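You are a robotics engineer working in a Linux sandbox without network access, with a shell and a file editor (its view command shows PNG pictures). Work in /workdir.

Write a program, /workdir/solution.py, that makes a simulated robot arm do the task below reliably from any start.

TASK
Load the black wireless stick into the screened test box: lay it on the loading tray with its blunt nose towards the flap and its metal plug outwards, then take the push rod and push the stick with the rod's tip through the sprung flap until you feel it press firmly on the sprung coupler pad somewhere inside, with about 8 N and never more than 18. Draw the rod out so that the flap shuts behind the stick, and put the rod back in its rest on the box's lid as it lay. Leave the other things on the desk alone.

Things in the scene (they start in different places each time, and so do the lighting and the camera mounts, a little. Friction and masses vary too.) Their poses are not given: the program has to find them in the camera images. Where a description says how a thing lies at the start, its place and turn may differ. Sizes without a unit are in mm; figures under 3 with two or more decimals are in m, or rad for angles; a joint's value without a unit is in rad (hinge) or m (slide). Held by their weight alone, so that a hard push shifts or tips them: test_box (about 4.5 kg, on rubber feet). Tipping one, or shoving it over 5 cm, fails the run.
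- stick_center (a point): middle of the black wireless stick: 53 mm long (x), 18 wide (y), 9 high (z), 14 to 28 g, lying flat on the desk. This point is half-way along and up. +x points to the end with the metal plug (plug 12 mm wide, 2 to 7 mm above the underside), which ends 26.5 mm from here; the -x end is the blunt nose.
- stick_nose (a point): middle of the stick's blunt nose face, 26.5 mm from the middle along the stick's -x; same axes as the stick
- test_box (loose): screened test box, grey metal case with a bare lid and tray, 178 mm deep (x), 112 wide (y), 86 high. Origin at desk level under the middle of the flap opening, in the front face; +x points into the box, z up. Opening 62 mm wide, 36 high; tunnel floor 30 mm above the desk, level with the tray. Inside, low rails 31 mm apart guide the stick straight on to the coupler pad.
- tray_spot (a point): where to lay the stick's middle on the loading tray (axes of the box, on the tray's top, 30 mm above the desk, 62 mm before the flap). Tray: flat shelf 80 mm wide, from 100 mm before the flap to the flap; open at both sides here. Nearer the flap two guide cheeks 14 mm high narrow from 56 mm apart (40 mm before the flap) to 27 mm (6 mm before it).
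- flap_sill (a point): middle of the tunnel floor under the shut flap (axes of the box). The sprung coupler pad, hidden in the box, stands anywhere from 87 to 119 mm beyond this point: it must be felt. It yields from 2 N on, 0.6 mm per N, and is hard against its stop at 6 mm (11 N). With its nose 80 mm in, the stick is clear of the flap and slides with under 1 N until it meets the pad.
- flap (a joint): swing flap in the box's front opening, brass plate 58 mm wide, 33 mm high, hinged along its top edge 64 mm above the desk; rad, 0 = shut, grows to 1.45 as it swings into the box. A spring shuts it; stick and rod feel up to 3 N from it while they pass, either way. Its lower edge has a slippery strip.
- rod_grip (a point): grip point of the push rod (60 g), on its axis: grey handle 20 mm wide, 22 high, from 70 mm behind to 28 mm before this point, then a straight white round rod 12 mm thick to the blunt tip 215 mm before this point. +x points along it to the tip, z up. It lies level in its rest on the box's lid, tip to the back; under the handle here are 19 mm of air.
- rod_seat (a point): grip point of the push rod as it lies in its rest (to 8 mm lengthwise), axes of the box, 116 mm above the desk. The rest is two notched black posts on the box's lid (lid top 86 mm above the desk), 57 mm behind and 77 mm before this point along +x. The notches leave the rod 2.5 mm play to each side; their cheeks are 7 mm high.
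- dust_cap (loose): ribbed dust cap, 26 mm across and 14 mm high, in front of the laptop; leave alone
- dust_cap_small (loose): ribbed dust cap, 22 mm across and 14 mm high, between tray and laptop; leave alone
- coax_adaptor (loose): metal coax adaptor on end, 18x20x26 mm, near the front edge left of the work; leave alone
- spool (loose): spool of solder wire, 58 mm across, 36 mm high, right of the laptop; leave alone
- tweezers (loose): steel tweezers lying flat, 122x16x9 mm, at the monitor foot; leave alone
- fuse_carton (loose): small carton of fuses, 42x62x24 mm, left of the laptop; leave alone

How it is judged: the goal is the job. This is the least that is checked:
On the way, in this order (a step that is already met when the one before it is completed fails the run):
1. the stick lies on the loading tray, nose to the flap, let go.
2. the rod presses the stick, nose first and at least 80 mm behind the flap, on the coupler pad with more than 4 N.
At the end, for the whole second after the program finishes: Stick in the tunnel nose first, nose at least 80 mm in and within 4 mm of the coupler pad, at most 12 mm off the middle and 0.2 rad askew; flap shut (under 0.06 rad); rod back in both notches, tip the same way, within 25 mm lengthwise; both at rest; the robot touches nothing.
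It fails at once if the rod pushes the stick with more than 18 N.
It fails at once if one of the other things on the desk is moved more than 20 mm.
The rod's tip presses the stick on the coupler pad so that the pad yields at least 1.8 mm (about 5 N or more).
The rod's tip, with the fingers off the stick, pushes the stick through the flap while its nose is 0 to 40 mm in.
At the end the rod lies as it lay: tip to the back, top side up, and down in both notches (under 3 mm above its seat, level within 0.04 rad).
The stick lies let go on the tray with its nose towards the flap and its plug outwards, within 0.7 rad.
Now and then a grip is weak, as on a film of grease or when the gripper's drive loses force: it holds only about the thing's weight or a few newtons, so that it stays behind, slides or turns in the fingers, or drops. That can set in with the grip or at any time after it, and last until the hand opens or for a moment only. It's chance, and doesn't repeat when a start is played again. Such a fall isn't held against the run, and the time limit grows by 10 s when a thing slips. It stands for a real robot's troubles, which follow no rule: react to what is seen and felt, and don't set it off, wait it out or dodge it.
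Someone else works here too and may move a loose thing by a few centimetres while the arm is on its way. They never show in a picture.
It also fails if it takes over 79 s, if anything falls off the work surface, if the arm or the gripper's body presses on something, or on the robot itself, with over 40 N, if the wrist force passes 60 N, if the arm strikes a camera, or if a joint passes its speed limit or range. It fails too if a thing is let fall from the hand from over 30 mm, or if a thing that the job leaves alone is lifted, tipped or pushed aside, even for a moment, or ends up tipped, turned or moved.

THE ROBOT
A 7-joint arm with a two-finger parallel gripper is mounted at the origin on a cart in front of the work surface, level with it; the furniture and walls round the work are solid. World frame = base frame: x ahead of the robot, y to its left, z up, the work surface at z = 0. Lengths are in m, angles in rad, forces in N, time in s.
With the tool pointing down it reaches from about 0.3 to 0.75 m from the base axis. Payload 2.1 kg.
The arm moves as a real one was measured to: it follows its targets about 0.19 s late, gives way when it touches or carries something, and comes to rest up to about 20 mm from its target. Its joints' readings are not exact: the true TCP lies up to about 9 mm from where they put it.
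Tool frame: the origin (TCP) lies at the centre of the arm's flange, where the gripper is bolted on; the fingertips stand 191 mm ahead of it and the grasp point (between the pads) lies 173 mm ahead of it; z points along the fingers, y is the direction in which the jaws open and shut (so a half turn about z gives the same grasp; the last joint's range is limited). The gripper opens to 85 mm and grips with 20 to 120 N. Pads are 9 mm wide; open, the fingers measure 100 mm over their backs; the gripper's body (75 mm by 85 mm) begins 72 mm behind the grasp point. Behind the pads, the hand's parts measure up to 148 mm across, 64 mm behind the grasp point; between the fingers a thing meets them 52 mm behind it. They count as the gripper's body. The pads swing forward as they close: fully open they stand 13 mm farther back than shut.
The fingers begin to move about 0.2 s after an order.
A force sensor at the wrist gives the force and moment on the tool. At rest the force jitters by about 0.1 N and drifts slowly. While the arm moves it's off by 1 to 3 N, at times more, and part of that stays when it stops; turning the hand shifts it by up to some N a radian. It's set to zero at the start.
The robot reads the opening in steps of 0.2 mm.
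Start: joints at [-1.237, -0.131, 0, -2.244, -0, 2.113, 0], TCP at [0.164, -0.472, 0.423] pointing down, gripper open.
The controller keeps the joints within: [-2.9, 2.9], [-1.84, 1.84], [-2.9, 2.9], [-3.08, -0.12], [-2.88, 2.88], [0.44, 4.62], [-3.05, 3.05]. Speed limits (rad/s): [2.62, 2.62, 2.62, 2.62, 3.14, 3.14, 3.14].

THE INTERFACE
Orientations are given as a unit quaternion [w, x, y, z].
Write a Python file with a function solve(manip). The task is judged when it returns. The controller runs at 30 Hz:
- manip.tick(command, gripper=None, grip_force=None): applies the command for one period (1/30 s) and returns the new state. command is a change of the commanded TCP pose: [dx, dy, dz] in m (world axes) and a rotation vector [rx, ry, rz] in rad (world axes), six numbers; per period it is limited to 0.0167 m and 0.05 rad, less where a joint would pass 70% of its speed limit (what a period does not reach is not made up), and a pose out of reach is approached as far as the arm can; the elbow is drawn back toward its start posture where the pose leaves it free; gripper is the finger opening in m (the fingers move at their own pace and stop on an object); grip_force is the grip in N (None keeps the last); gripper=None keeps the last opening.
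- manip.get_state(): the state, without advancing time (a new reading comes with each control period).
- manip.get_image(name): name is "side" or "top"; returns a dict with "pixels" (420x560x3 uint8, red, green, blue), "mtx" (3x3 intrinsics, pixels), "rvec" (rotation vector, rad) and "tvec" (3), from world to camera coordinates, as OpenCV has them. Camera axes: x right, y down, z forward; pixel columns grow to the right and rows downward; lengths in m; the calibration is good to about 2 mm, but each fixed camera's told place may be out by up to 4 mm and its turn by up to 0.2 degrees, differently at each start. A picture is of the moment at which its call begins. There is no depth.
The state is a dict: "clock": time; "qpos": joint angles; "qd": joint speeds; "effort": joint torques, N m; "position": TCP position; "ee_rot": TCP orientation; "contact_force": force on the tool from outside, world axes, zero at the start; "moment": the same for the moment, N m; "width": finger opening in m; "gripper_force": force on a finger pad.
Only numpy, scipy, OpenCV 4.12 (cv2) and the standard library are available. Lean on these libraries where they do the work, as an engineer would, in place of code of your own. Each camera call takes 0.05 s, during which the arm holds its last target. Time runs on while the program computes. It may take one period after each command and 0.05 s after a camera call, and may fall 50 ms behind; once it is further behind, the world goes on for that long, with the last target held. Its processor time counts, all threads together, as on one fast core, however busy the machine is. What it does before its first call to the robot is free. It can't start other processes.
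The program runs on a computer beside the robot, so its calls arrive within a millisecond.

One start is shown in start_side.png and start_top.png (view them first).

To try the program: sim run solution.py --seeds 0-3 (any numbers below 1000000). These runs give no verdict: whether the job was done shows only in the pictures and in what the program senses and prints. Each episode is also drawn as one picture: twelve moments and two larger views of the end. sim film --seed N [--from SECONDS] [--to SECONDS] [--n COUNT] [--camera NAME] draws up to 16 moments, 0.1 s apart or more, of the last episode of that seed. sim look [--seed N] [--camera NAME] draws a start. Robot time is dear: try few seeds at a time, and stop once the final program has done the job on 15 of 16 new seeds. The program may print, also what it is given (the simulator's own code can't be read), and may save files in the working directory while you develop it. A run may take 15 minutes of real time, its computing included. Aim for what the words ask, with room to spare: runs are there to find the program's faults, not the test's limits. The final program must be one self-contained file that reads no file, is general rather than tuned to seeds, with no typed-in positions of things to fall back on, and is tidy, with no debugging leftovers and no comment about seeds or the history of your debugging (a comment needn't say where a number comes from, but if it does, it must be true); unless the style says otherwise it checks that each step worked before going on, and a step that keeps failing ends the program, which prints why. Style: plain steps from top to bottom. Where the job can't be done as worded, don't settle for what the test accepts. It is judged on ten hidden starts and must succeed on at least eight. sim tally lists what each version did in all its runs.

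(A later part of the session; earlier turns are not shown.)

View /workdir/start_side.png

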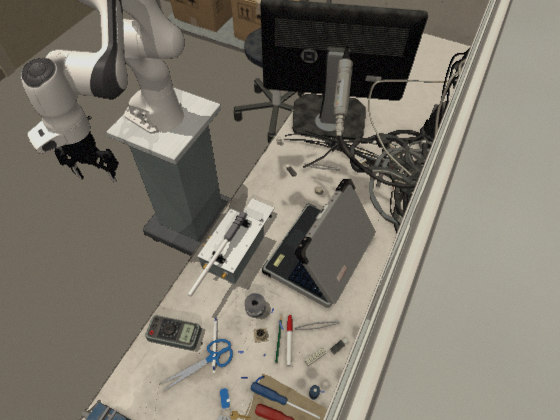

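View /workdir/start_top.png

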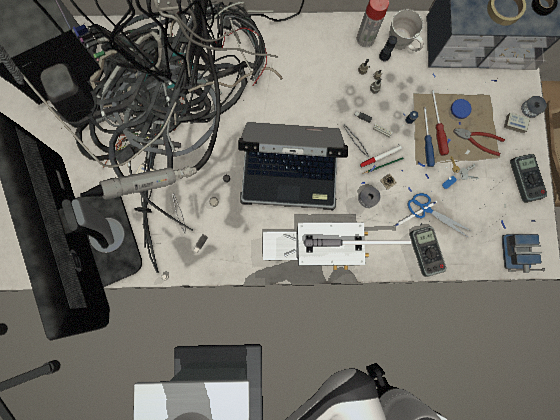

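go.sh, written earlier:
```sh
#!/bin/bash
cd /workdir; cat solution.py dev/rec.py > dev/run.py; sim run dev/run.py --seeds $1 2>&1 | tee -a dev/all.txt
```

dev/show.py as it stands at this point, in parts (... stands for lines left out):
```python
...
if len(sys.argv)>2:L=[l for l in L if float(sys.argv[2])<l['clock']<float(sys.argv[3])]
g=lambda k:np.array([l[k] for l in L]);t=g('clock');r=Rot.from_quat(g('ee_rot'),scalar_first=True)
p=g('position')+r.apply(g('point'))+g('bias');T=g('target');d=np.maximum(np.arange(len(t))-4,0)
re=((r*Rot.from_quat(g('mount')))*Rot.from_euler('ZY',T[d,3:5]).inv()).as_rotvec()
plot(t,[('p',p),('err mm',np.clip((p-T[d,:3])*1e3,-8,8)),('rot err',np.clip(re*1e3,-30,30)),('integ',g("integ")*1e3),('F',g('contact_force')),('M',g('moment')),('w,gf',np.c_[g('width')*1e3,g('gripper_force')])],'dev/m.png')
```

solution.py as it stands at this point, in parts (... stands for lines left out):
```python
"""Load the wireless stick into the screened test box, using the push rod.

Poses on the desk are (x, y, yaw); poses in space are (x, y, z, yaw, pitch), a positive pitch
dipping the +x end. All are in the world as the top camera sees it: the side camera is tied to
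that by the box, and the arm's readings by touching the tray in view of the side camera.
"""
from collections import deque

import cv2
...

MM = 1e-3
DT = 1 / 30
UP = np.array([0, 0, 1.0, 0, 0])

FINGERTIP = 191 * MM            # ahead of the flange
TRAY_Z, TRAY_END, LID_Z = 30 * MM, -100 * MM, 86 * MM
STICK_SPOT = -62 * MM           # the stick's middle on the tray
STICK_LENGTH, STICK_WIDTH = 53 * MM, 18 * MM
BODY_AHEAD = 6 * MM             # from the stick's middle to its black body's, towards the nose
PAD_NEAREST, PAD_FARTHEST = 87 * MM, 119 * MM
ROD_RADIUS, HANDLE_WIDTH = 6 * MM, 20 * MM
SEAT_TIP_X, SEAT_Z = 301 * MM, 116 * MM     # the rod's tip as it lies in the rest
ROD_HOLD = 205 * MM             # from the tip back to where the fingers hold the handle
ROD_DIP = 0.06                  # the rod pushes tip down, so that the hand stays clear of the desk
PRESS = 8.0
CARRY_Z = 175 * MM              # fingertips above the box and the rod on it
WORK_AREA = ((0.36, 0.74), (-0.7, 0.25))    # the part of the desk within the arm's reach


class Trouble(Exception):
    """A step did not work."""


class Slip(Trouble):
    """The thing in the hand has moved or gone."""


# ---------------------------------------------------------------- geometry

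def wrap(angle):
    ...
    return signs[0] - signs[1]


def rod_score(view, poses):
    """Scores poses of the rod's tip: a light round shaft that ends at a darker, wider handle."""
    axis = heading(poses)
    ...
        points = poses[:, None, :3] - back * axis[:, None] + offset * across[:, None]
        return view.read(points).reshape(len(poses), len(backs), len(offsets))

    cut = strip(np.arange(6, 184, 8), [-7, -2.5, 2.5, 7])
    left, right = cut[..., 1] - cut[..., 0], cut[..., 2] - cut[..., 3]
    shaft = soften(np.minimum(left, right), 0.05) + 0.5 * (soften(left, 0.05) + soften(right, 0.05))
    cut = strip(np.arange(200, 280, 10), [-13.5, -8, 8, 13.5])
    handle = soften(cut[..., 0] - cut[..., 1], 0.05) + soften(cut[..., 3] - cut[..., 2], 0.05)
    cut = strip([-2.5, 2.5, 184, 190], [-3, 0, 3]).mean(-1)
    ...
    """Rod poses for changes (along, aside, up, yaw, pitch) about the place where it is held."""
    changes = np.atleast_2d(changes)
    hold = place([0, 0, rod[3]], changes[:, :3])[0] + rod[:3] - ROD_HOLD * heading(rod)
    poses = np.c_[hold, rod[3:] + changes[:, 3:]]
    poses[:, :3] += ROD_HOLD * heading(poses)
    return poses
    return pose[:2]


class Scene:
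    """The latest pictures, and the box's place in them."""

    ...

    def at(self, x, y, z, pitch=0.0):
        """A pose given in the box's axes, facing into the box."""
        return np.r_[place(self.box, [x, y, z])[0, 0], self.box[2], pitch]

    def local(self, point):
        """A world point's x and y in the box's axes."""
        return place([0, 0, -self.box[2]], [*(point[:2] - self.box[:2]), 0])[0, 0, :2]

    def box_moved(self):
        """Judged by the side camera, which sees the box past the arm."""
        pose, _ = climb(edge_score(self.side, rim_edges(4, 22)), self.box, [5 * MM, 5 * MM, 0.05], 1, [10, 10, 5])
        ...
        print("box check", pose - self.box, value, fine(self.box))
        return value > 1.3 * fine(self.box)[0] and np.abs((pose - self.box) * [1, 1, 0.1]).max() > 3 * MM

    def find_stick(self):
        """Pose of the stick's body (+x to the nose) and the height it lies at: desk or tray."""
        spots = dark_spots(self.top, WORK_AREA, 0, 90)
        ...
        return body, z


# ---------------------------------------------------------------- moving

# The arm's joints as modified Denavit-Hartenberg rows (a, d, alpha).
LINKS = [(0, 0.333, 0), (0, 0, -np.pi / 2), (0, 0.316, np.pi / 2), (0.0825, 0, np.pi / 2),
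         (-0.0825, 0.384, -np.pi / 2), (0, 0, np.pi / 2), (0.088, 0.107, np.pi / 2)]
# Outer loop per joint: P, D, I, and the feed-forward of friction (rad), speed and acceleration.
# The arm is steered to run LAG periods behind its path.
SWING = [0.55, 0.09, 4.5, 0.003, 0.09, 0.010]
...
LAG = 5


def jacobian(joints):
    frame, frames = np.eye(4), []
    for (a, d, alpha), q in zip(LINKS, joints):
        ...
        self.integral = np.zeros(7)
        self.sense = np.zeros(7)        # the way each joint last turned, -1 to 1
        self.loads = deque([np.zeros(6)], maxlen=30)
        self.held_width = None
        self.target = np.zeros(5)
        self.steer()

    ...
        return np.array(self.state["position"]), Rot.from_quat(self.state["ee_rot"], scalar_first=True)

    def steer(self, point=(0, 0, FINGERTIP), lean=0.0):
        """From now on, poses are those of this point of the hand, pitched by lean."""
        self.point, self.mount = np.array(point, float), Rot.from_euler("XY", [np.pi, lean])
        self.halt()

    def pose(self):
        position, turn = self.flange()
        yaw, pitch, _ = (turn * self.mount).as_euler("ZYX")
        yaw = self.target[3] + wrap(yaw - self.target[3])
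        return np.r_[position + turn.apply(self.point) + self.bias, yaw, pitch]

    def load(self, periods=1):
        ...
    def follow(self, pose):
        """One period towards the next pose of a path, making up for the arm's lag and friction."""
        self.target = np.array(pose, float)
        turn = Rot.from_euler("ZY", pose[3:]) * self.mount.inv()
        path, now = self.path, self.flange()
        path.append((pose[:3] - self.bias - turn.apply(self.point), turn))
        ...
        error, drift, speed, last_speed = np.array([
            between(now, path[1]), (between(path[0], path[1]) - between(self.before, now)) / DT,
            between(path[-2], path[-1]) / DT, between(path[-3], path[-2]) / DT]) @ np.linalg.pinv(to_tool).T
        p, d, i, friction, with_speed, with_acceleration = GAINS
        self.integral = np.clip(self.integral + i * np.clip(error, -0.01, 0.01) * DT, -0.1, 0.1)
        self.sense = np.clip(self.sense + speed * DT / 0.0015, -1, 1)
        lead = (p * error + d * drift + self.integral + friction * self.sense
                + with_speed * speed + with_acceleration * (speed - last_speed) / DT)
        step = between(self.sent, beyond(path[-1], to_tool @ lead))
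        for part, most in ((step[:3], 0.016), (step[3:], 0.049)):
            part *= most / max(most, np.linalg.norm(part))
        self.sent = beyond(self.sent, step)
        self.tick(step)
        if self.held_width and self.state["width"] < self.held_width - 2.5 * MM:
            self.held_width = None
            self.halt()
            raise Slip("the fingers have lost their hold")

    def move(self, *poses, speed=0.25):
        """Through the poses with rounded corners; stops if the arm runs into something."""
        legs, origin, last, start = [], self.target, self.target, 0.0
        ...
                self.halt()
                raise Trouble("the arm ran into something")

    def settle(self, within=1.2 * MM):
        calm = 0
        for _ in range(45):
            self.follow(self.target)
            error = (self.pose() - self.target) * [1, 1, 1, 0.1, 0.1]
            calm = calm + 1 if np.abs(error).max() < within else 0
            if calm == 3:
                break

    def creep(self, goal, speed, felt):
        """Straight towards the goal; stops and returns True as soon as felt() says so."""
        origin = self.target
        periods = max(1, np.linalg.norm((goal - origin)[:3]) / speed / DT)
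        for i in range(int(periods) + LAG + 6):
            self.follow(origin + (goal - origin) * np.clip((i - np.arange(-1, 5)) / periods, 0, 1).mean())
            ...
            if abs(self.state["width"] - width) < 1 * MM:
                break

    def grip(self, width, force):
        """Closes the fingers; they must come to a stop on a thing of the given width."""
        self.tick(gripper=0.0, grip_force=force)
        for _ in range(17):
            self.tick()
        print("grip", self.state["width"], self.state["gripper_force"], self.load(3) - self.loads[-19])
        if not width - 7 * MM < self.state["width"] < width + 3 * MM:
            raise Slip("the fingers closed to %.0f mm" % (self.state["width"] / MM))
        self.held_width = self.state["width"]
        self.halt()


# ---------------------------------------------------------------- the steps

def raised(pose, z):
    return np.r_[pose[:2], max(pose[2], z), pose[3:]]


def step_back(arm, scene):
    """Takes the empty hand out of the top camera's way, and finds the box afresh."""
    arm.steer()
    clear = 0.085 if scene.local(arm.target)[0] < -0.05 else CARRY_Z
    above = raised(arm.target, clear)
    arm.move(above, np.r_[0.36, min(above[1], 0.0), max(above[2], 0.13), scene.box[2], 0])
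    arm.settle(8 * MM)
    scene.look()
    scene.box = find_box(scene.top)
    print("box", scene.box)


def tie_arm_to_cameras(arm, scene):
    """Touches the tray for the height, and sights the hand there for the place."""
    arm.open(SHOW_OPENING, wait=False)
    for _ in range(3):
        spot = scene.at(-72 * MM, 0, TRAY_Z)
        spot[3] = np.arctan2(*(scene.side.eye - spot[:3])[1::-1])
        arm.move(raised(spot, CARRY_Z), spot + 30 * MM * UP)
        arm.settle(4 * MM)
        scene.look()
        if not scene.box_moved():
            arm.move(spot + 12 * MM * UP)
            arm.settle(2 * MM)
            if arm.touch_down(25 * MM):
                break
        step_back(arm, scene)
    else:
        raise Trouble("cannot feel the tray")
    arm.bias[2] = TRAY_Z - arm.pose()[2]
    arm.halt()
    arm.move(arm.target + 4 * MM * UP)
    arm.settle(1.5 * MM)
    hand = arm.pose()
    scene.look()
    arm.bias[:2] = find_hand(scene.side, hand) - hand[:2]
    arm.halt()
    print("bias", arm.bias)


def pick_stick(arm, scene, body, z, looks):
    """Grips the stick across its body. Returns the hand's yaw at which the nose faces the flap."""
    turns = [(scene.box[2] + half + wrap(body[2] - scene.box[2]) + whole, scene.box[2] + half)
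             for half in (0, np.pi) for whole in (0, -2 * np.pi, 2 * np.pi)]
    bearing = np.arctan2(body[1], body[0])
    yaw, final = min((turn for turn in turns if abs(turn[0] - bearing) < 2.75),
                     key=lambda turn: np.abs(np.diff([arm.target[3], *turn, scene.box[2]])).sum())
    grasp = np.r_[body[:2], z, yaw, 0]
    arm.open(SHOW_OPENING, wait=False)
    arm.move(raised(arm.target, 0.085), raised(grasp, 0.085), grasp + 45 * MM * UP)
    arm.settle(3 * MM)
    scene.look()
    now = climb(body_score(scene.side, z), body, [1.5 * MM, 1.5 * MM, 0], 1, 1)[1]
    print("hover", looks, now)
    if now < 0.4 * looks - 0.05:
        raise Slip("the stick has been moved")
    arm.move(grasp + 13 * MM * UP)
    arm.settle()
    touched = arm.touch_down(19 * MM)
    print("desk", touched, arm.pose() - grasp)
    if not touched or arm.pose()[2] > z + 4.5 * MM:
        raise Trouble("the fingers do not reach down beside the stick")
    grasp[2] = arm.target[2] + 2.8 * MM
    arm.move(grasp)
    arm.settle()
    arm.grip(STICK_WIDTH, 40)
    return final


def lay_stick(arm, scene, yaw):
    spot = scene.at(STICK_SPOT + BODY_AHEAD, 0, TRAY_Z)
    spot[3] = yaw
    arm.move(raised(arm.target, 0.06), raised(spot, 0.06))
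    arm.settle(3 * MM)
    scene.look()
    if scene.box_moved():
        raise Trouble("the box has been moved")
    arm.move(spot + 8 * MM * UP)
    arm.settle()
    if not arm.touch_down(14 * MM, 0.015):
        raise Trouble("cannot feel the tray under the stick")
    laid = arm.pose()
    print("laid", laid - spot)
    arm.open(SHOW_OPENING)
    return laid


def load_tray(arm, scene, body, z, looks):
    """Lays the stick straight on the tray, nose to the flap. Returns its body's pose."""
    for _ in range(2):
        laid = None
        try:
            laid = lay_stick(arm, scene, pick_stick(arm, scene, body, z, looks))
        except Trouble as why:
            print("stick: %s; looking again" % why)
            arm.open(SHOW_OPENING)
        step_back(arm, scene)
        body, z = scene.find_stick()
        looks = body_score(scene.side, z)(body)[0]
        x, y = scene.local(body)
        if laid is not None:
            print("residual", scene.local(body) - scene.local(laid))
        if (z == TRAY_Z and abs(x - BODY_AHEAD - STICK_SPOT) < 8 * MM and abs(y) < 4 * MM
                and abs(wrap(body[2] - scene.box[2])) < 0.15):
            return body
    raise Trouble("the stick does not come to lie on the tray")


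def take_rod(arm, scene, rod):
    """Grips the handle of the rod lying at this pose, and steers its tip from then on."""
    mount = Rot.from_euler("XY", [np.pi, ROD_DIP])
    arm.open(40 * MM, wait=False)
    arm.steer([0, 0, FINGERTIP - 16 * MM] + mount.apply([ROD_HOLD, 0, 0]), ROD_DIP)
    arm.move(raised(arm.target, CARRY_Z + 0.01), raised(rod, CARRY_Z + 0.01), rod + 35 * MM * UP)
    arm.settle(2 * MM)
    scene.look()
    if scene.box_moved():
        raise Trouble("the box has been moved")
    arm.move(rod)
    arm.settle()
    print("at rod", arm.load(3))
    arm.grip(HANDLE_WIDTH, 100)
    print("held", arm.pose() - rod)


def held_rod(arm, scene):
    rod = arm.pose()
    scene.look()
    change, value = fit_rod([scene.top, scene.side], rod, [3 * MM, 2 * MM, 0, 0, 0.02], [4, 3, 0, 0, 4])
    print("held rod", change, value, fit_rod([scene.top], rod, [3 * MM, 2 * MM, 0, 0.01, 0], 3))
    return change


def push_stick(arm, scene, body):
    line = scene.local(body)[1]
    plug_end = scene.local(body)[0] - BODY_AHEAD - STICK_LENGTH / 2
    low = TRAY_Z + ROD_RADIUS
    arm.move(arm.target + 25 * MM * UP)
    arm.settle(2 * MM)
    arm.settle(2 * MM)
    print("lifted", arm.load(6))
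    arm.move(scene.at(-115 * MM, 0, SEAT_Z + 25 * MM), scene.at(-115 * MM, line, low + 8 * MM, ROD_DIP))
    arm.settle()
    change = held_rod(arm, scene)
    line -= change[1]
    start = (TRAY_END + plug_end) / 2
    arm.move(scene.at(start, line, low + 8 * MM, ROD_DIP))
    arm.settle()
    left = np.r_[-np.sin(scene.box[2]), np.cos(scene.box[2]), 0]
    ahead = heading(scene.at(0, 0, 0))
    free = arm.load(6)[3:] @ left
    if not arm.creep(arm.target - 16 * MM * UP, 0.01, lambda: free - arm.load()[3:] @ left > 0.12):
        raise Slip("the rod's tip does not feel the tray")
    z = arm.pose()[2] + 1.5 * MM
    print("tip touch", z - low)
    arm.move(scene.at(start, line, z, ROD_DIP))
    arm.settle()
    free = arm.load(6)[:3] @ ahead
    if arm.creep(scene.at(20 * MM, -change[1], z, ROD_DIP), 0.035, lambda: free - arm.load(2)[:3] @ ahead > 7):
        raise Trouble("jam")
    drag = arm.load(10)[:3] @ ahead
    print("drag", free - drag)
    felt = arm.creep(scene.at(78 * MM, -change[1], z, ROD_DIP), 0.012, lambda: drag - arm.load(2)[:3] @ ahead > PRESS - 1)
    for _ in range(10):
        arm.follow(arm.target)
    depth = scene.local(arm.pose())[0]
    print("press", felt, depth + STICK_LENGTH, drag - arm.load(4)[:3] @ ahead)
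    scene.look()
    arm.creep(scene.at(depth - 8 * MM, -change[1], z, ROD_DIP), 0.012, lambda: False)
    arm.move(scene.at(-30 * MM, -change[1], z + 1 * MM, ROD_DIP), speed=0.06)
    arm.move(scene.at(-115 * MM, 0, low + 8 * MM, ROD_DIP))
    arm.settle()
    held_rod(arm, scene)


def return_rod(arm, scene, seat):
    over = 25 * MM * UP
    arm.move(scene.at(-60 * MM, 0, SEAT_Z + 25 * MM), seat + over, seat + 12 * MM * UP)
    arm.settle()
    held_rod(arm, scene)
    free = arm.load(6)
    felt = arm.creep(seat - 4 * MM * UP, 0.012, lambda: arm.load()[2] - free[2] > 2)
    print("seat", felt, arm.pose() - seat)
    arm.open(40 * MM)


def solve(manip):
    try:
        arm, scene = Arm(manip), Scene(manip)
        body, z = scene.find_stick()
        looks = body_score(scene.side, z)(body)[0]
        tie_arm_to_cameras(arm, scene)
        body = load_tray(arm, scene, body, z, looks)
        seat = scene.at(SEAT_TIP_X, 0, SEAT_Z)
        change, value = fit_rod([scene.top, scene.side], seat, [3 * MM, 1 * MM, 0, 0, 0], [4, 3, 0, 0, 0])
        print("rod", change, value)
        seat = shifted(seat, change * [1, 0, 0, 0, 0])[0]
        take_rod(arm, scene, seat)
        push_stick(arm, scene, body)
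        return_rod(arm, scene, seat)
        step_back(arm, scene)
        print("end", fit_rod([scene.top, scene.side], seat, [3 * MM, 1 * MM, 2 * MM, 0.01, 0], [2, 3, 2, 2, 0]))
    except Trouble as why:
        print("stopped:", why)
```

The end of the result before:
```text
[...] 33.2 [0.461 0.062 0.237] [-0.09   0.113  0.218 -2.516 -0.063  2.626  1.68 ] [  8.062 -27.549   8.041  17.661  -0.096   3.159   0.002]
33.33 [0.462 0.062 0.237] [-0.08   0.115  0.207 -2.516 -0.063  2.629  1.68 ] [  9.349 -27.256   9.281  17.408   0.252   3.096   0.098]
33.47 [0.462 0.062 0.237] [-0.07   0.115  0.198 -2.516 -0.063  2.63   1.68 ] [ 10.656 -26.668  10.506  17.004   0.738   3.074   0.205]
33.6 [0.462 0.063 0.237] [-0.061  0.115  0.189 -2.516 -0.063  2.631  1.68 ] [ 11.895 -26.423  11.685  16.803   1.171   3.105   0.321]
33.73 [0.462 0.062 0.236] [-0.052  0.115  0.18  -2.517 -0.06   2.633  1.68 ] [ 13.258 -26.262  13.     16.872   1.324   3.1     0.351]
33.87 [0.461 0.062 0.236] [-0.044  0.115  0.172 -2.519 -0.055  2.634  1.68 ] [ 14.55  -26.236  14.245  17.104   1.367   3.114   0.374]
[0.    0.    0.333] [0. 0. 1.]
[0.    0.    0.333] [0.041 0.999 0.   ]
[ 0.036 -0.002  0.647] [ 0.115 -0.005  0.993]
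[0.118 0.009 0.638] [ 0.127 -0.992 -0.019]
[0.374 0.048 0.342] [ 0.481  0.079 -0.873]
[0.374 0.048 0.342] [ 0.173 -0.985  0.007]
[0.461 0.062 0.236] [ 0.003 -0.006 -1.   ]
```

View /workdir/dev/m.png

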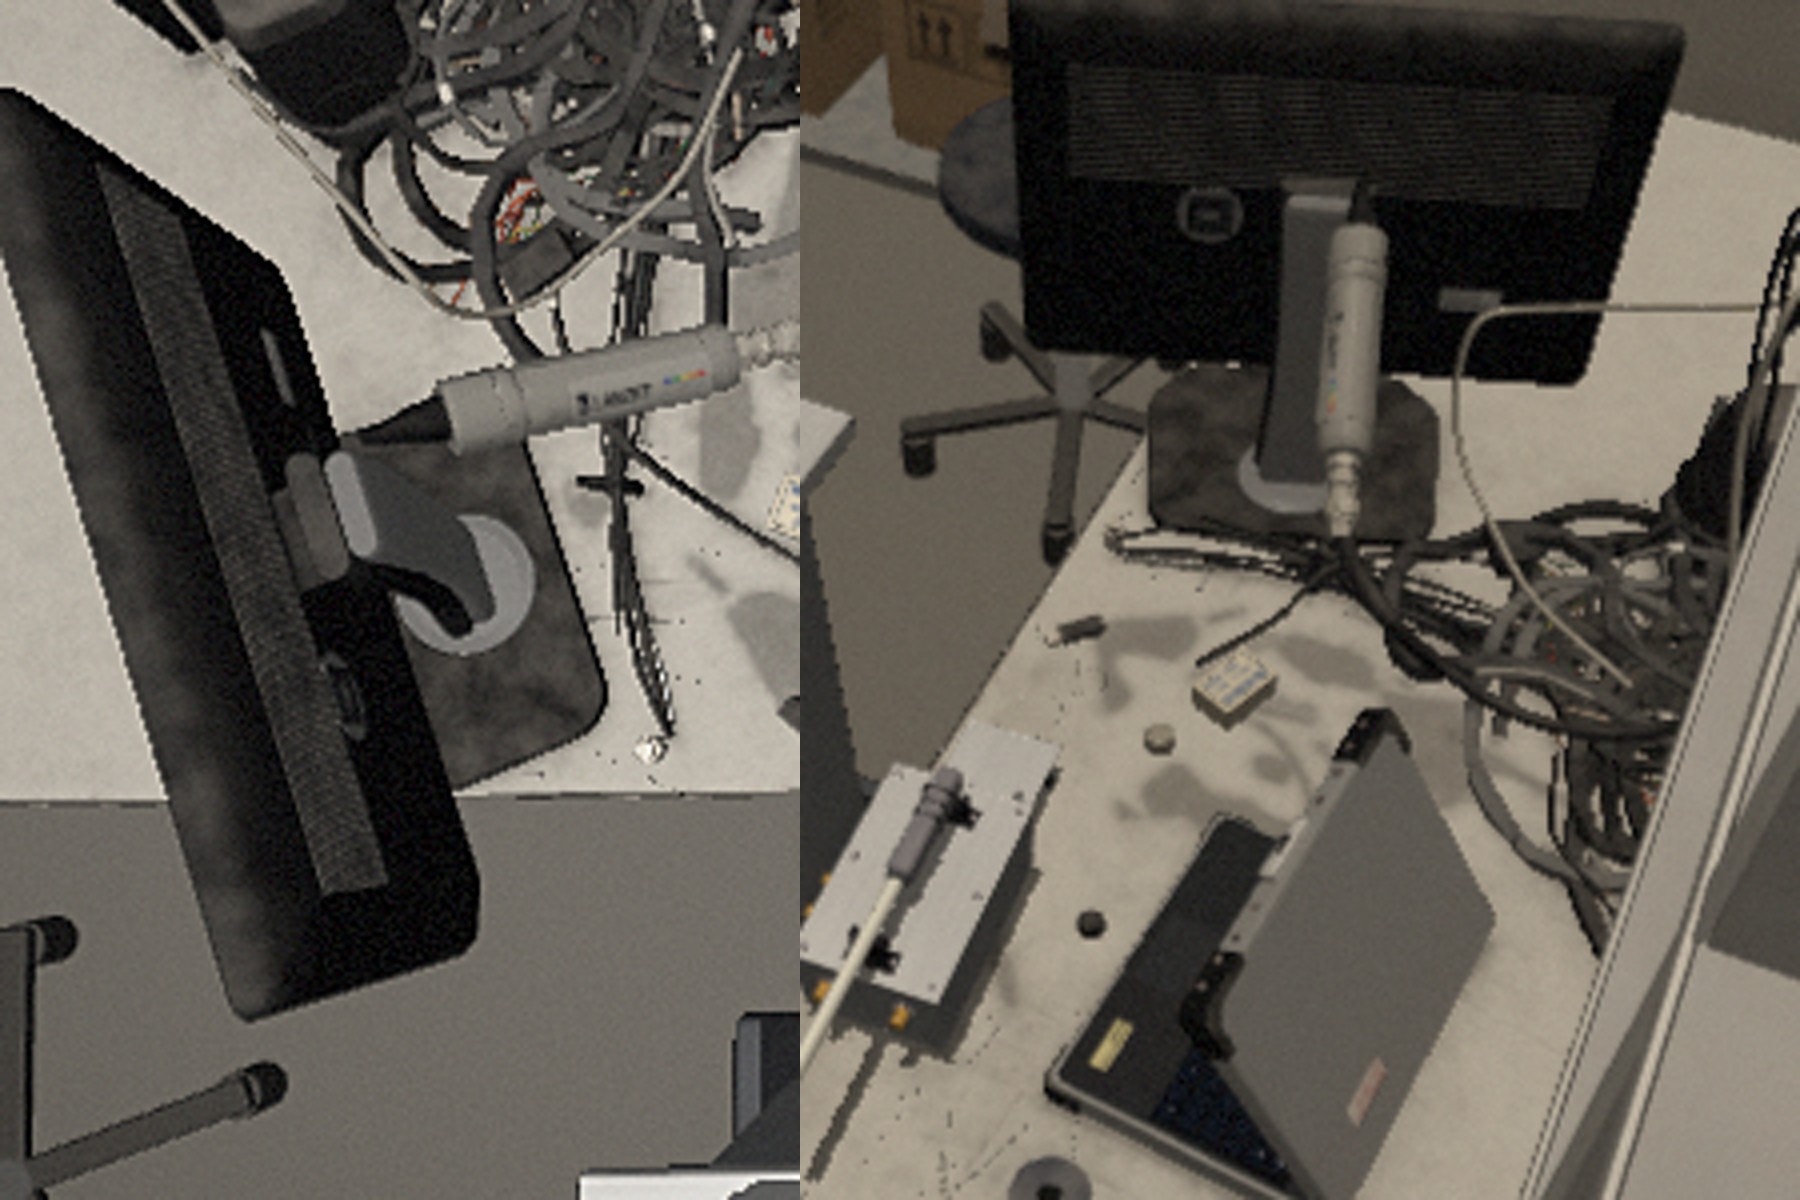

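```bash
cd /workdir; python3 - <<'E'
s=open('solution.py').read()
def rep(a,b,n=1):
    global s
    assert s.count(a)>=1,a
    s=s.replace(a,b)
def cut(a,b,new):
    global s
    i=s.index(a);j=s.index(b,i) if b else len(s)
    s=s[:i]+new+s[j:]
rep("(x, y, z, yaw, pitch), a positive pitch\ndipping the +x end.","(x, y, z, yaw, pitch, roll), a positive\npitch dipping the +x end.")
rep("UP = np.array([0, 0, 1.0, 0, 0])","UP = np.array([0, 0, 1.0, 0, 0, 0])")
cut("FINGERTIP =","class Trouble",'''FINGERTIP = 191 * MM                        # ahead of the flange
TRAY_Z, TRAY_END, LID_Z = 30 * MM, -100 * MM, 86 * MM
BODY_SPOT = -54 * MM                        # where the middle of the stick's black body is laid
BODY_TO_PLUG_END = 32.5 * MM
STICK_LENGTH, STICK_WIDTH = 53 * MM, 18 * MM
PAD_NEAREST, PAD_FARTHEST = 87 * MM, 119 * MM
PRESS = 8.0
ROD_LENGTH, ROD_RADIUS, HANDLE_WIDTH = 285 * MM, 6 * MM, 20 * MM
SEAT_TIP_X, SEAT_Z = 301 * MM, 116 * MM     # the rod's tip as it lies in the rest
ROD_HOLD = 202 * MM                         # from the tip back to the fingers, near the rod's balance
ROD_DIP = 0.06                              # pushing tip down keeps the hand clear of the desk
ROD_LOW = TRAY_Z + ROD_RADIUS               # the rod's axis as it lies on the tray
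ROD_HIGH = SEAT_Z + 28 * MM                 # ... as it is carried over the box
LINE_UP_X = -112 * MM                       # where the tip waits before the tray
OVER_DESK, OVER_BOX = 85 * MM, 175 * MM     # heights of the travelling fingertips
WORK_AREA = ((0.36, 0.74), (-0.7, 0.25))    # the part of the desk within the arm's reach
WRIST_LIMIT = np.array([0.57, 0.015])       # x, y: keeps wrist and forearm off the desk's furniture
WRIST_HEIGHT = 0.3                          # above the fingertips


''')
rep("poses = np.c_[hold, rod[3:] + changes[:, 3:]]","poses = np.c_[hold, rod[3:5] + changes[:, 3:], np.zeros(len(changes))]")
rep("self.box[2], pitch]","self.box[2], pitch, 0]")
cut("    def find_stick(self)","# ---------------------------------------------------------------- moving",'''    def floor_under(self, point, margin=0.0):
        x, y = self.local(point)
        if -margin < x < 180 * MM + margin and abs(y) < 57 * MM + margin:
            return LID_Z
        return TRAY_Z if TRAY_END - margin < x < 0 and abs(y) < 40 * MM + margin else 0.0

    def find_stick(self, earlier=None):
        """The stick on the desk or the tray. What was known of its heading helps to tell its ends."""
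        on_desk = np.array([spot for spot in dark_spots(self.top, WORK_AREA, 0, 90) if not self.floor_under(spot)])
        on_tray = place(self.box, grid(np.arange(-95, -10, 14), np.arange(-28, 29, 14), [0]) * MM)[0, :, :2]
        body, value, z = max([(*find_body(self.top, self.side, spots, z), z)
                              for spots, z in ((on_desk, 0.0), (on_tray, TRAY_Z))], key=lambda fit: fit[1])
        if value < 0.25:
            raise Trouble("cannot see the stick")
        evidence = plug_behind(self.top, self.side, body, z, self.metal)
        print("stick", body, z, value, evidence, self.local(body), wrap(body[2] - self.box[2]))
        if earlier:
            evidence += min(earlier.evidence, 0.5) * np.cos(body[2] - earlier.body[2])
        body[2] = wrap(body[2] + (np.pi if evidence < 0 else 0))
        return Stick(body, z, abs(evidence), body_score(self.side, z)(body)[0])

    def rod_in_rest(self):
        """The rod's pose if it lies in both notches, else None."""
        seat, views = self.at(SEAT_TIP_X, 0, SEAT_Z), [self.top, self.side]
        change, value = fit_rod(views, seat, [3 * MM, 1.5 * MM, 0, 0.015, 0], [7, 6, 0, 4, 0])
        at_posts = change[1] + change[3] * np.array([-70, 64]) * MM
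        print("in rest", change, value, at_posts)
        if value < 0.2 or np.abs(at_posts).max() > 4 * MM or abs(change[0]) > 14 * MM:
            return None
        return shifted(seat, change * [1, 0, 0, 0, 0])[0]

    def find_rod(self, near):
        """The rod wherever it has come to lie: its line from above, then its height from the side."""
        eye, views = self.top.eye, [self.top, self.side]
        near = np.r_[near[:2], 60 * MM, near[3], 0, 0]
        lines = []
        for yaw in np.arange(-0.6, 0.61, 0.03):
            poses = shifted(near, grid(np.arange(-108, 109, 9) * MM, np.arange(-90, 91, 4) * MM, [0], [yaw], [0]))
            values = rod_score(self.top, poses, 16)
            lines.append((values.max(), poses[values.argmax()]))
        fits = []
        for _, line in sorted(lines, key=lambda line: -line[0])[:5]:
            line = shifted(line, fit_rod(views[:1], line, [5 * MM, 2 * MM, 0, 0.015, 0], [4, 1, 0, 1, 0], 3)[0])[0]
            heights = grid(np.arange(8, 140, 6) * MM, np.arange(-0.1, 0.06, 0.005)).cumsum(1)
            neck, ahead = (eye + (line[:3] - back * heading(line) - eye) * ((eye[2] - z) / (eye[2] - line[2]))[:, None]
                           for back, z in ((NECK, heights[:, 0]), (0, heights[:, 0] * 2 - heights[:, 1])))
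            axis = (ahead - neck) / np.linalg.norm(ahead - neck, axis=1, keepdims=True)
            poses = np.c_[neck + NECK * axis, np.arctan2(axis[:, 1], axis[:, 0]), -np.arcsin(axis[:, 2]), 0 * neck[:, 0]]
            rod = poses[np.argmax(rod_score(self.top, poses) + rod_score(self.side, poses))]
            change, value = fit_rod(views, rod, [3 * MM, 1 * MM, 3 * MM, 0.008, 0.02], 1, 4)
            fits.append((value, shifted(rod, change)[0]))
        value, rod = max(fits, key=lambda fit: fit[0])
        print("found rod", value, self.local(rod), rod[2], wrap(rod[3] - self.box[2]), rod[4])
        if value < 0.12:
            raise Trouble("cannot see the rod")
        return rod


''')
rep("class Scene:",'''# The black body's pose (+x to the nose), the height it lies at, the evidence for which end is
# which, and how well the side camera sees it.
Stick = namedtuple("Stick", "body z evidence seen")


class Scene:''')
rep("import deque","import deque, namedtuple")
rep("def rod_score(view, poses):","NECK = 187 * MM     # from the rod's tip back to its handle\n\n\ndef rod_score(view, poses, spacing=8):")
rep("np.arange(6, 184, 8)","np.arange(6, 184, spacing)");rep("np.arange(200, 280, 10)","np.arange(200, 280, spacing)")
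cut("# Outer loop per joint","def jacobian",'''# An outer loop per joint steers the arm to run LAG periods behind its path.
LAG = 5
P_GAIN = np.array([0.55, 0.65, 0.55, 0.65, 0.7, 0.7, 0.7])
D_GAIN = np.array([0.09, 0.105, 0.09, 0.105, 0.05, 0.05, 0.05])
I_GAIN = np.array([4.5, 5.0, 4.5, 5.0, 6.5, 6.5, 6.5])
I_LIMIT = np.array([0.025, 0.05, 0.025, 0.05, 0.05, 0.05, 0.06])
# Leads of the joint targets, fitted to logged moves: against friction (rad), per speed, per acceleration.
FRICTION = np.array([0.003, 0.013, 0.003, 0.013, 0.014, 0.019, 0.022])
PER_SPEED = np.diag([0.07, 0.097, 0.07, 0.127, 0.09, 0.045, 0.045])
PER_SPEED[[1, 3, 5], [3, 5, 3]] = 0.03, 0.015, -0.04
PER_ACCELERATION = np.array([0.005, 0.007, 0.005, 0.001, 0, 0, 0])


''')
cut("        p, d, i, friction","        step = between(self.sent",'''        self.integral = np.clip(self.integral + I_GAIN * np.clip(error, -0.01, 0.01) * DT, -I_LIMIT, I_LIMIT)
        self.sense = np.clip(self.sense + speed * DT / 0.0015, -1, 1)
        lead = (P_GAIN * error + D_GAIN * drift + self.integral + FRICTION * self.sense
                + PER_SPEED @ speed + PER_ACCELERATION * (speed - last_speed) / DT)
''')
rep("self.target = np.zeros(5)","self.target = np.zeros(6)")
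rep('''From now on, poses are those of this point of the hand, pitched by lean."""
        self.point, self.mount = np.array(point, float), Rot.from_euler("XY", [np.pi, lean])''','''From now on poses are those of this point of the hand, the hand pitched lean beyond them."""
        self.point, self.lean = np.array(point, float), lean
        self.mount = Rot.from_euler("XY", [np.pi, -lean])''')
rep("yaw, pitch, _ =","yaw, pitch, roll =");rep("self.bias, yaw, pitch]","self.bias, yaw, pitch, roll]")
rep('Rot.from_euler("ZY", pose[3:])','Rot.from_euler("ZYX", pose[3:])')
cut("        if self.held_width and","    def move(",'''        if self.held_width and self.state["width"] < self.held_width - 2.5 * MM:
            self.held_width = None
            self.halt()
            raise Slip("it has slid out of the grip")

''')
cut("    def settle(","    def creep(",'''    def settle(self, within=1.2 * MM):
        calm = 0
        for _ in range(40):
            self.follow(self.target)
            error = np.abs((self.pose() - self.target) * [1, 1, 1, 0.1, 0.1, 0.1]).max()
            calm = calm + 1 if error < within else 0
            if calm == 3:
                return
        if error > 8 * MM:
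            self.halt()
            raise Trouble("something holds the arm back")

''')
rep("def creep(self, goal, speed, felt):","def creep(self, goal, speed, felt=lambda: False):")
rep("np.linalg.norm((goal - origin)[:3]) / speed","np.linalg.norm((goal - origin) * [1, 1, 1, 0.2, 0.2, 0.2]) / speed")
cut("    def grip(",None,'''    def grip(self, width, force):
        """Closes the fingers on a thing of the given width; a weak grip is taken anew."""
        opening, self.force = self.state["width"], force
        for _ in range(3):
            self.tick(gripper=0.0, grip_force=force)
            for _ in range(17):
                self.tick()
            print("grip", self.state["width"], self.state["gripper_force"], self.load(3) - self.loads[-19])
            if not width - 6 * MM < self.state["width"] < width + 3 * MM:
                raise Slip("the fingers closed to %.0f mm" % (self.state["width"] / MM))
            if not self.weak():
                self.held_width = self.state["width"]
                self.halt()
                return
            self.open(opening)
        raise Slip("the grip stays weak")

    def weak(self):
        return self.state["gripper_force"] < 0.4 * self.force


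# ---------------------------------------------------------------- the steps

def raised(pose, z):
    return np.r_[pose[:2], max(pose[2], z), pose[3:]]


def step_back(arm, scene, yaw=None):
    """Takes the empty hand out of the top camera's way, and finds the box afresh."""
    arm.steer()
    arm.creep(arm.target + 15 * MM * UP, 0.06)
    here = arm.target
    above = raised(here, OVER_DESK if scene.local(here)[0] < -40 * MM else OVER_BOX)
    aside = np.r_[WORK_AREA[0][0], min(here[1], WRIST_LIMIT[1] - 0.04), max(above[2], 0.13),
                  here[3] if yaw is None else yaw, 0, 0]
    arm.move(above, aside)
    arm.settle(8 * MM)
    scene.look()
    scene.box = find_box(scene.top)
    print("box", scene.box)


def tie_arm_to_cameras(arm, scene):
    """Touches the tray for the height, and sights the hand there for the place."""
    arm.open(SHOW_OPENING, wait=False)
    for _ in range(3):
        spot = scene.at(-72 * MM, 0, TRAY_Z)
        spot[3] = np.arctan2(*(scene.side.eye - spot[:3])[1::-1])
        arm.move(raised(spot, OVER_BOX), spot + 35 * MM * UP)
        arm.settle(4 * MM)
        scene.look()
        if not scene.box_moved():
            arm.creep(spot + 14 * MM * UP, 0.05)
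            if arm.touch_down(27 * MM):
                break
        step_back(arm, scene)
    else:
        raise Trouble("cannot feel the tray")
    arm.bias[2] = TRAY_Z - arm.pose()[2]
    arm.halt()
    arm.move(arm.target + 4 * MM * UP)
    arm.settle(2 * MM)
    hand = arm.pose()
    scene.look()
    arm.bias[:2] = find_hand(scene.side, hand) - hand[:2]
    arm.halt()
    print("bias", arm.bias)


def pick_stick(arm, scene, stick, narrow):
    """Grips the stick across its body. Returns the turn from the hand's yaw to the nose's heading."""
    body, bearing = stick.body, np.arctan2(stick.body[1], stick.body[0])
    flap = scene.box[2]
    choices = [(flap + half + wrap(body[2] - flap) + whole, half)
               for half in (0, np.pi) for whole in (0, -2 * np.pi, 2 * np.pi)]
    yaw, half = min((choice for choice in choices if abs(choice[0] - bearing) < 2.7),
                    key=lambda choice: abs(choice[0] - arm.target[3]) + abs(choice[0] - choice[1] - flap) + choice[1])
    lean = place([0, 0, -yaw], [*np.minimum(WRIST_LIMIT - body[:2], 0) / WRIST_HEIGHT, 0])[0, 0]
    grasp = np.r_[body[:2], stick.z, yaw, lean[0], np.clip(-lean[1], -0.13, 0.13)]
    backs = place(body, [[0, 31 * MM, 0], [0, -31 * MM, 0]])[0]
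    narrow = narrow or any(scene.floor_under(back, 5 * MM) > stick.z for back in backs)
    opening = 27 * MM if narrow else SHOW_OPENING
    low_corner = abs(grasp[5]) * (opening / 2 + 7 * MM) + abs(grasp[4]) * 4.5 * MM

    arm.open(opening, wait=False)
    arm.move(raised(arm.target, OVER_DESK), raised(grasp, OVER_DESK), grasp + 45 * MM * UP)
    arm.settle(3 * MM)
    scene.look()
    seen = climb(body_score(scene.side, stick.z), body, [1.5 * MM, 1.5 * MM, 0], 1, 1)[1]
    print("hover", stick.seen, seen, grasp)
    if seen < 0.3 * stick.seen - 0.1:
        raise Trouble("the stick has been moved")
    arm.creep(grasp + (14 * MM + low_corner) * UP, 0.05)
    arm.settle(1.8 * MM)
    touched = arm.touch_down(20 * MM)
    print("desk", touched, arm.pose() - grasp)
    if not touched or arm.pose()[2] > stick.z + low_corner + 4.5 * MM:
        raise Blocked("the fingers do not reach down beside the stick")
    grasp[2] = arm.target[2] + 2.5 * MM - 0.3 * low_corner
    arm.move(grasp)
    arm.settle(1.5 * MM)
    arm.grip(STICK_WIDTH, 40)
    return half


def lay_stick(arm, scene, half):
    """Carries the stick low over the desk and lets it go on the tray."""
    overhang = abs(arm.target[4]) * BODY_TO_PLUG_END
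    spot = scene.at(BODY_SPOT, 0, TRAY_Z + overhang)
    spot[3] += half
    height = spot[2] + 28 * MM
    arm.creep(arm.target + 15 * MM * UP, 0.06)
    arm.move(raised(arm.target, height), raised(spot, height))
    arm.settle(3 * MM)
    scene.look()
    if scene.box_moved():
        scene.box = scene.box_from_side()
        spot = scene.at(BODY_SPOT, 0, spot[2]) + [0, 0, 0, half, 0, 0]
        arm.move(raised(spot, height))
    arm.creep(spot + 9 * MM * UP, 0.05)
    arm.settle()
    arm.touch_down(12 * MM + overhang, 0.015)
    print("laid", arm.pose() - spot, scene.local(arm.pose()))
    arm.open(30 * MM)


def load_tray(arm, scene, stick):
    """Lays the stick straight on the tray, nose to the flap, and returns it as seen there."""
    narrow = False
    for _ in range(5):
        half, onward = None, None
        try:
            half = pick_stick(arm, scene, stick, narrow)
            lay_stick(arm, scene, half)
            onward = scene.box[2]
        except Trouble as why:
            print("stick: %s; looking again" % why)
            narrow = isinstance(why, Blocked)
            if arm.held_width:
                arm.touch_down(0.08, 0.03)
            arm.open(30 * MM)
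        if half is not None:
            stick.body[2] = arm.target[3] - half
        step_back(arm, scene, onward)
        stick = scene.find_stick(stick)
        x, y = scene.local(stick.body)
        if (stick.z == TRAY_Z and -5 * MM < x - BODY_SPOT < 10 * MM and abs(y) < 4 * MM
                and abs(wrap(stick.body[2] - scene.box[2])) < 0.15):
            return stick
    raise Trouble("the stick does not come to lie on the tray")


def hold_rod_at(arm, depth, lean):
    """Steers the rod's tip, the fingers reaching by depth past the rod's axis."""
    arm.steer([ROD_HOLD * np.cos(lean), 0, FINGERTIP - depth - ROD_HOLD * np.sin(lean)], lean)


def take_rod(arm, scene, rod):
    """Grips the handle of the rod lying at this pose, with the hand leaning off the furniture."""
    hold = rod[:3] - ROD_HOLD * heading(rod)
    rearmost = scene.at(LINE_UP_X - ROD_HOLD, 0, 0)
    leans = (np.array([rearmost[1], hold[1]]) - WRIST_LIMIT[1]) / WRIST_HEIGHT - [0, rod[4]]
    room = hold[2] - scene.floor_under(hold, 10 * MM)
    arm.open(42 * MM, wait=False)
    hold_rod_at(arm, np.clip(room - 8 * MM, 3 * MM, 16 * MM), np.clip(leans.max(), 0, 0.55))
    above = rod + max(OVER_BOX - hold[2], 50 * MM) * UP
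    arm.move(raised(arm.target, above[2]), above, rod + 40 * MM * UP)
    arm.settle(3 * MM)
    scene.look()
    if scene.box_moved():
        raise Trouble("the box has been moved")
    free = arm.load(6)[2]
    if arm.creep(rod, 0.045, lambda: arm.load()[2] - free > 5):
        short = arm.pose()[2] - rod[2] + 2 * MM
        if short > 12 * MM:
            raise Blocked("the fingers do not reach down beside the handle")
        arm.steer(arm.point + [0, 0, short], arm.lean)
        arm.move(rod)
    arm.settle(0.8 * MM)
    print("at rod", arm.load(3), arm.lean)
    arm.grip(HANDLE_WIDTH, 100)
    print("held", arm.pose() - rod)


def firm(arm):
    """For the steps in which the rod is near a support: a failing grip ends them at once."""
    if arm.weak():
        arm.halt()
        raise Slip("the grip has gone weak")
    return False


def check_rod(arm, scene):
    """Makes sure the rod still sits in the hand as gripped; returns how far aside its tip is seen."""
    rod = arm.pose()
    scene.look()
    views = [scene.top, scene.side]
    change, value = fit_rod(views, rod, [2.5 * MM, 2 * MM, 0, 0, 0.015], [2, 3, 0, 0, 2], 4)
    wide, wide_value = fit_rod(views, rod, [6 * MM, 2 * MM, 6 * MM, 0, 0.04], [14, 1, 2, 0, 12], 4)
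    print("held rod", change, value, wide, wide_value)
    return change


def line_up_rod(arm, scene):
    """Brings the gripped rod, from wherever it is, to before the tray."""
    x, y = scene.local(arm.target)
    if x > -45 * MM and abs(y) < 30 * MM and arm.target[2] < LID_Z - 15 * MM:
        arm.creep(scene.at(x, y, ROD_LOW + 3 * MM, ROD_DIP), 0.03, lambda: firm(arm))
        arm.creep(scene.at(-60 * MM, 0, ROD_LOW + 4 * MM, ROD_DIP), 0.06, lambda: firm(arm))
        route = []
    else:
        arm.creep(arm.target + 12 * MM * UP, 0.03, lambda: firm(arm))
        height = ROD_HIGH if x > -45 * MM else ROD_LOW + 30 * MM
        arm.move(raised(arm.target, height))
        route = [scene.at(min(x, 0) - 60 * MM, 0, height)] if x > -45 * MM else [scene.at(LINE_UP_X, 0, height, ROD_DIP)]
    arm.move(*route, scene.at(LINE_UP_X, 0, ROD_LOW + 12 * MM, ROD_DIP))
    arm.settle(2 * MM)
    return check_rod(arm, scene)


def push_stick(arm, scene, stick, change):
    """Pushes the stick through the flap until it presses on the pad."""
    body_x, body_y = scene.local(stick.body)
    ahead = heading(scene.at(0, 0, 0))
    left = np.cross([0, 0, 1], ahead)

    def tip(x, y, z):
        return scene.at(x, y - change[1], z, ROD_DIP)

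    # The tip feels for the tray just behind the plug, and then rides a little above it.
    start = (TRAY_END + body_x - BODY_TO_PLUG_END) / 2
    arm.move(tip(start, body_y, ROD_LOW + 9 * MM))
    arm.settle(1.5 * MM)
    free = arm.load(6)[3:] @ left
    if not arm.creep(arm.target - 17 * MM * UP, 0.012, lambda: firm(arm) or free - arm.load()[3:] @ left > 0.15):
        raise Slip("the rod's tip does not feel the tray")
    z = arm.pose()[2] + 1.5 * MM
    print("tip touch", z - 1.5 * MM - ROD_LOW, scene.local(arm.pose()))
    arm.move(tip(start, body_y, z))
    arm.settle()

    free = arm.load(6)[:3] @ ahead
    if arm.creep(tip(PAD_NEAREST - STICK_LENGTH - 10 * MM, 0, z), 0.035,
                 lambda: firm(arm) or free - arm.load(2)[:3] @ ahead > 7):
        raise Trouble("the stick jams on its way in")
    drag = arm.load(10)[:3] @ ahead
    print("drag", free - drag)
    felt = arm.creep(tip(PAD_FARTHEST - STICK_LENGTH + 14 * MM, 0, z), 0.012,
                     lambda: firm(arm) or drag - arm.load(2)[:3] @ ahead > PRESS - 1)
    for _ in range(10):
        arm.follow(arm.target)
    depth = scene.local(arm.pose())[0]
    print("press", felt, depth + STICK_LENGTH, drag - arm.load(4)[:3] @ ahead)
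    if not felt:
        raise Trouble("no pad is felt")
    arm.creep(tip(depth - 8 * MM, 0, z), 0.015, lambda: firm(arm))


def return_rod(arm, scene, seat):
    high = raised(seat, ROD_HIGH)
    arm.move(scene.at(-60 * MM, 0, ROD_HIGH), high)
    arm.creep(seat + 11 * MM * UP, 0.04)
    arm.settle(0.8 * MM)
    check_rod(arm, scene)
    free = arm.load(6)
    felt = arm.creep(seat - 4 * MM * UP, 0.012, lambda: arm.load()[2] - free[2] > 2)
    print("seat", felt, arm.pose() - seat, arm.load() - free)
    arm.open(42 * MM)


def solve(manip):
    try:
        arm, scene = Arm(manip), Scene(manip)
        stick = scene.find_stick()
        tie_arm_to_cameras(arm, scene)
        stick = load_tray(arm, scene, stick)
        seat = scene.rod_in_rest()
        take_rod(arm, scene, seat)
        push_stick(arm, scene, stick, line_up_rod(arm, scene))
        line_up_rod(arm, scene)
        return_rod(arm, scene, seat)
        step_back(arm, scene)
        scene.rod_in_rest()
    except Trouble as why:
        print("stopped:", why)
''')
rep('''# ---------------------------------------------------------------- geometry''','''class Blocked(Trouble):
    """Something is in the fingers' way."""


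# ---------------------------------------------------------------- geometry''')
cut("    def box_moved(self)","    def floor_under",'''    def box_from_side(self):
        """The box's pose by the side camera, which sees it past the arm; the known one if that still fits."""
        pose, _ = climb(edge_score(self.side, rim_edges(4, 22)), self.box, [5 * MM, 5 * MM, 0.05], 1, [10, 10, 5])
        fine = edge_score(self.side, rim_edges(1.8, 5))
        pose, value = climb(fine, pose, [1.5 * MM, 1.5 * MM, 0.015], 3)
        print("box check", pose - self.box, value, fine(self.box))
        return pose if value > max(1.4 * fine(self.box)[0], 0.07) else self.box

    def box_moved(self):
        return np.abs((self.box_from_side() - self.box) * [1, 1, 0.1]).max() > 3 * MM

''')
rep("        self.held_width = None\n        self.target","        self.held_width, self.force = None, 0.0\n        self.target")
open('solution.py','w').write(s)
E
sed -i "s/Rot.from_euler('ZY',T\[d,3:5\])/Rot.from_euler('ZYX',T[d,3:6])/" dev/show.py
dev/go.sh 3; python3 dev/show.py -1 20 70
```

View /workdir/dev/m.png

```text
seed 3: ran (11.54 s, 0.11 s of it while the program computed)
  peaks (forces smoothed over 0.04 s; joint_speed as a share of its limit): {'wrist_N': 8.29, 'joint_speed': 0.37}; upsets: ['stick was moved 25 mm at 1.8 s']
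  printed:
    0.0 box [ 0.4771 -0.2441 -1.5003] [-0.0038  0.0004  0.    ]
    0.0 stick [ 0.4634 -0.0031  0.8225] 0.0 0.52334 0.58514017 [-0.2414  0.0033] 2.322842653589796
    2.7 box check [-0.0004  0.0004  0.0037] 0.15450856 [0.154]
    4.8 hand 0.72001714 [-0.0042  0.0005  0.    ]
    4.8 bias [-0.0042  0.0005 -0.0036]
    7.9 hover 0.44285485 -0.17285907 [ 0.4634 -0.0031  0.      0.8225  0.     -0.    ]
    7.9 stick: the stick has been moved; looking again
    10.1 box [ 0.4771 -0.2441 -1.5003]
    10.1 stopped: cannot see the stick
    /workdir/dev/logs/219540526.pkl
seed 3 drawn, picture: /workdir/pics/film_11_3.png
1 run
Traceback (most recent call last):
  File "/workdir/dev/show.py", line 7, in <module>
    g=lambda k:np.array([l[k] for l in L]);t=g('clock');r=Rot.from_quat(g('ee_rot'),scalar_first=True)
                                                          ~~~~~~~~~~~~~^^^^^^^^^^^^^^^^^^^^^^^^^^^^^^^
  File "scipy/spatial/transform/_rotation.pyx", line 1012, in scipy.spatial.transform._rotation.Rotation.from_quat
  File "scipy/spatial/transform/_rotation.pyx", line 850, in scipy.spatial.transform._rotation.Rotation.__init__
ValueError: Expected `quat` to have shape (4,) or (N, 4), got (0,).
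```

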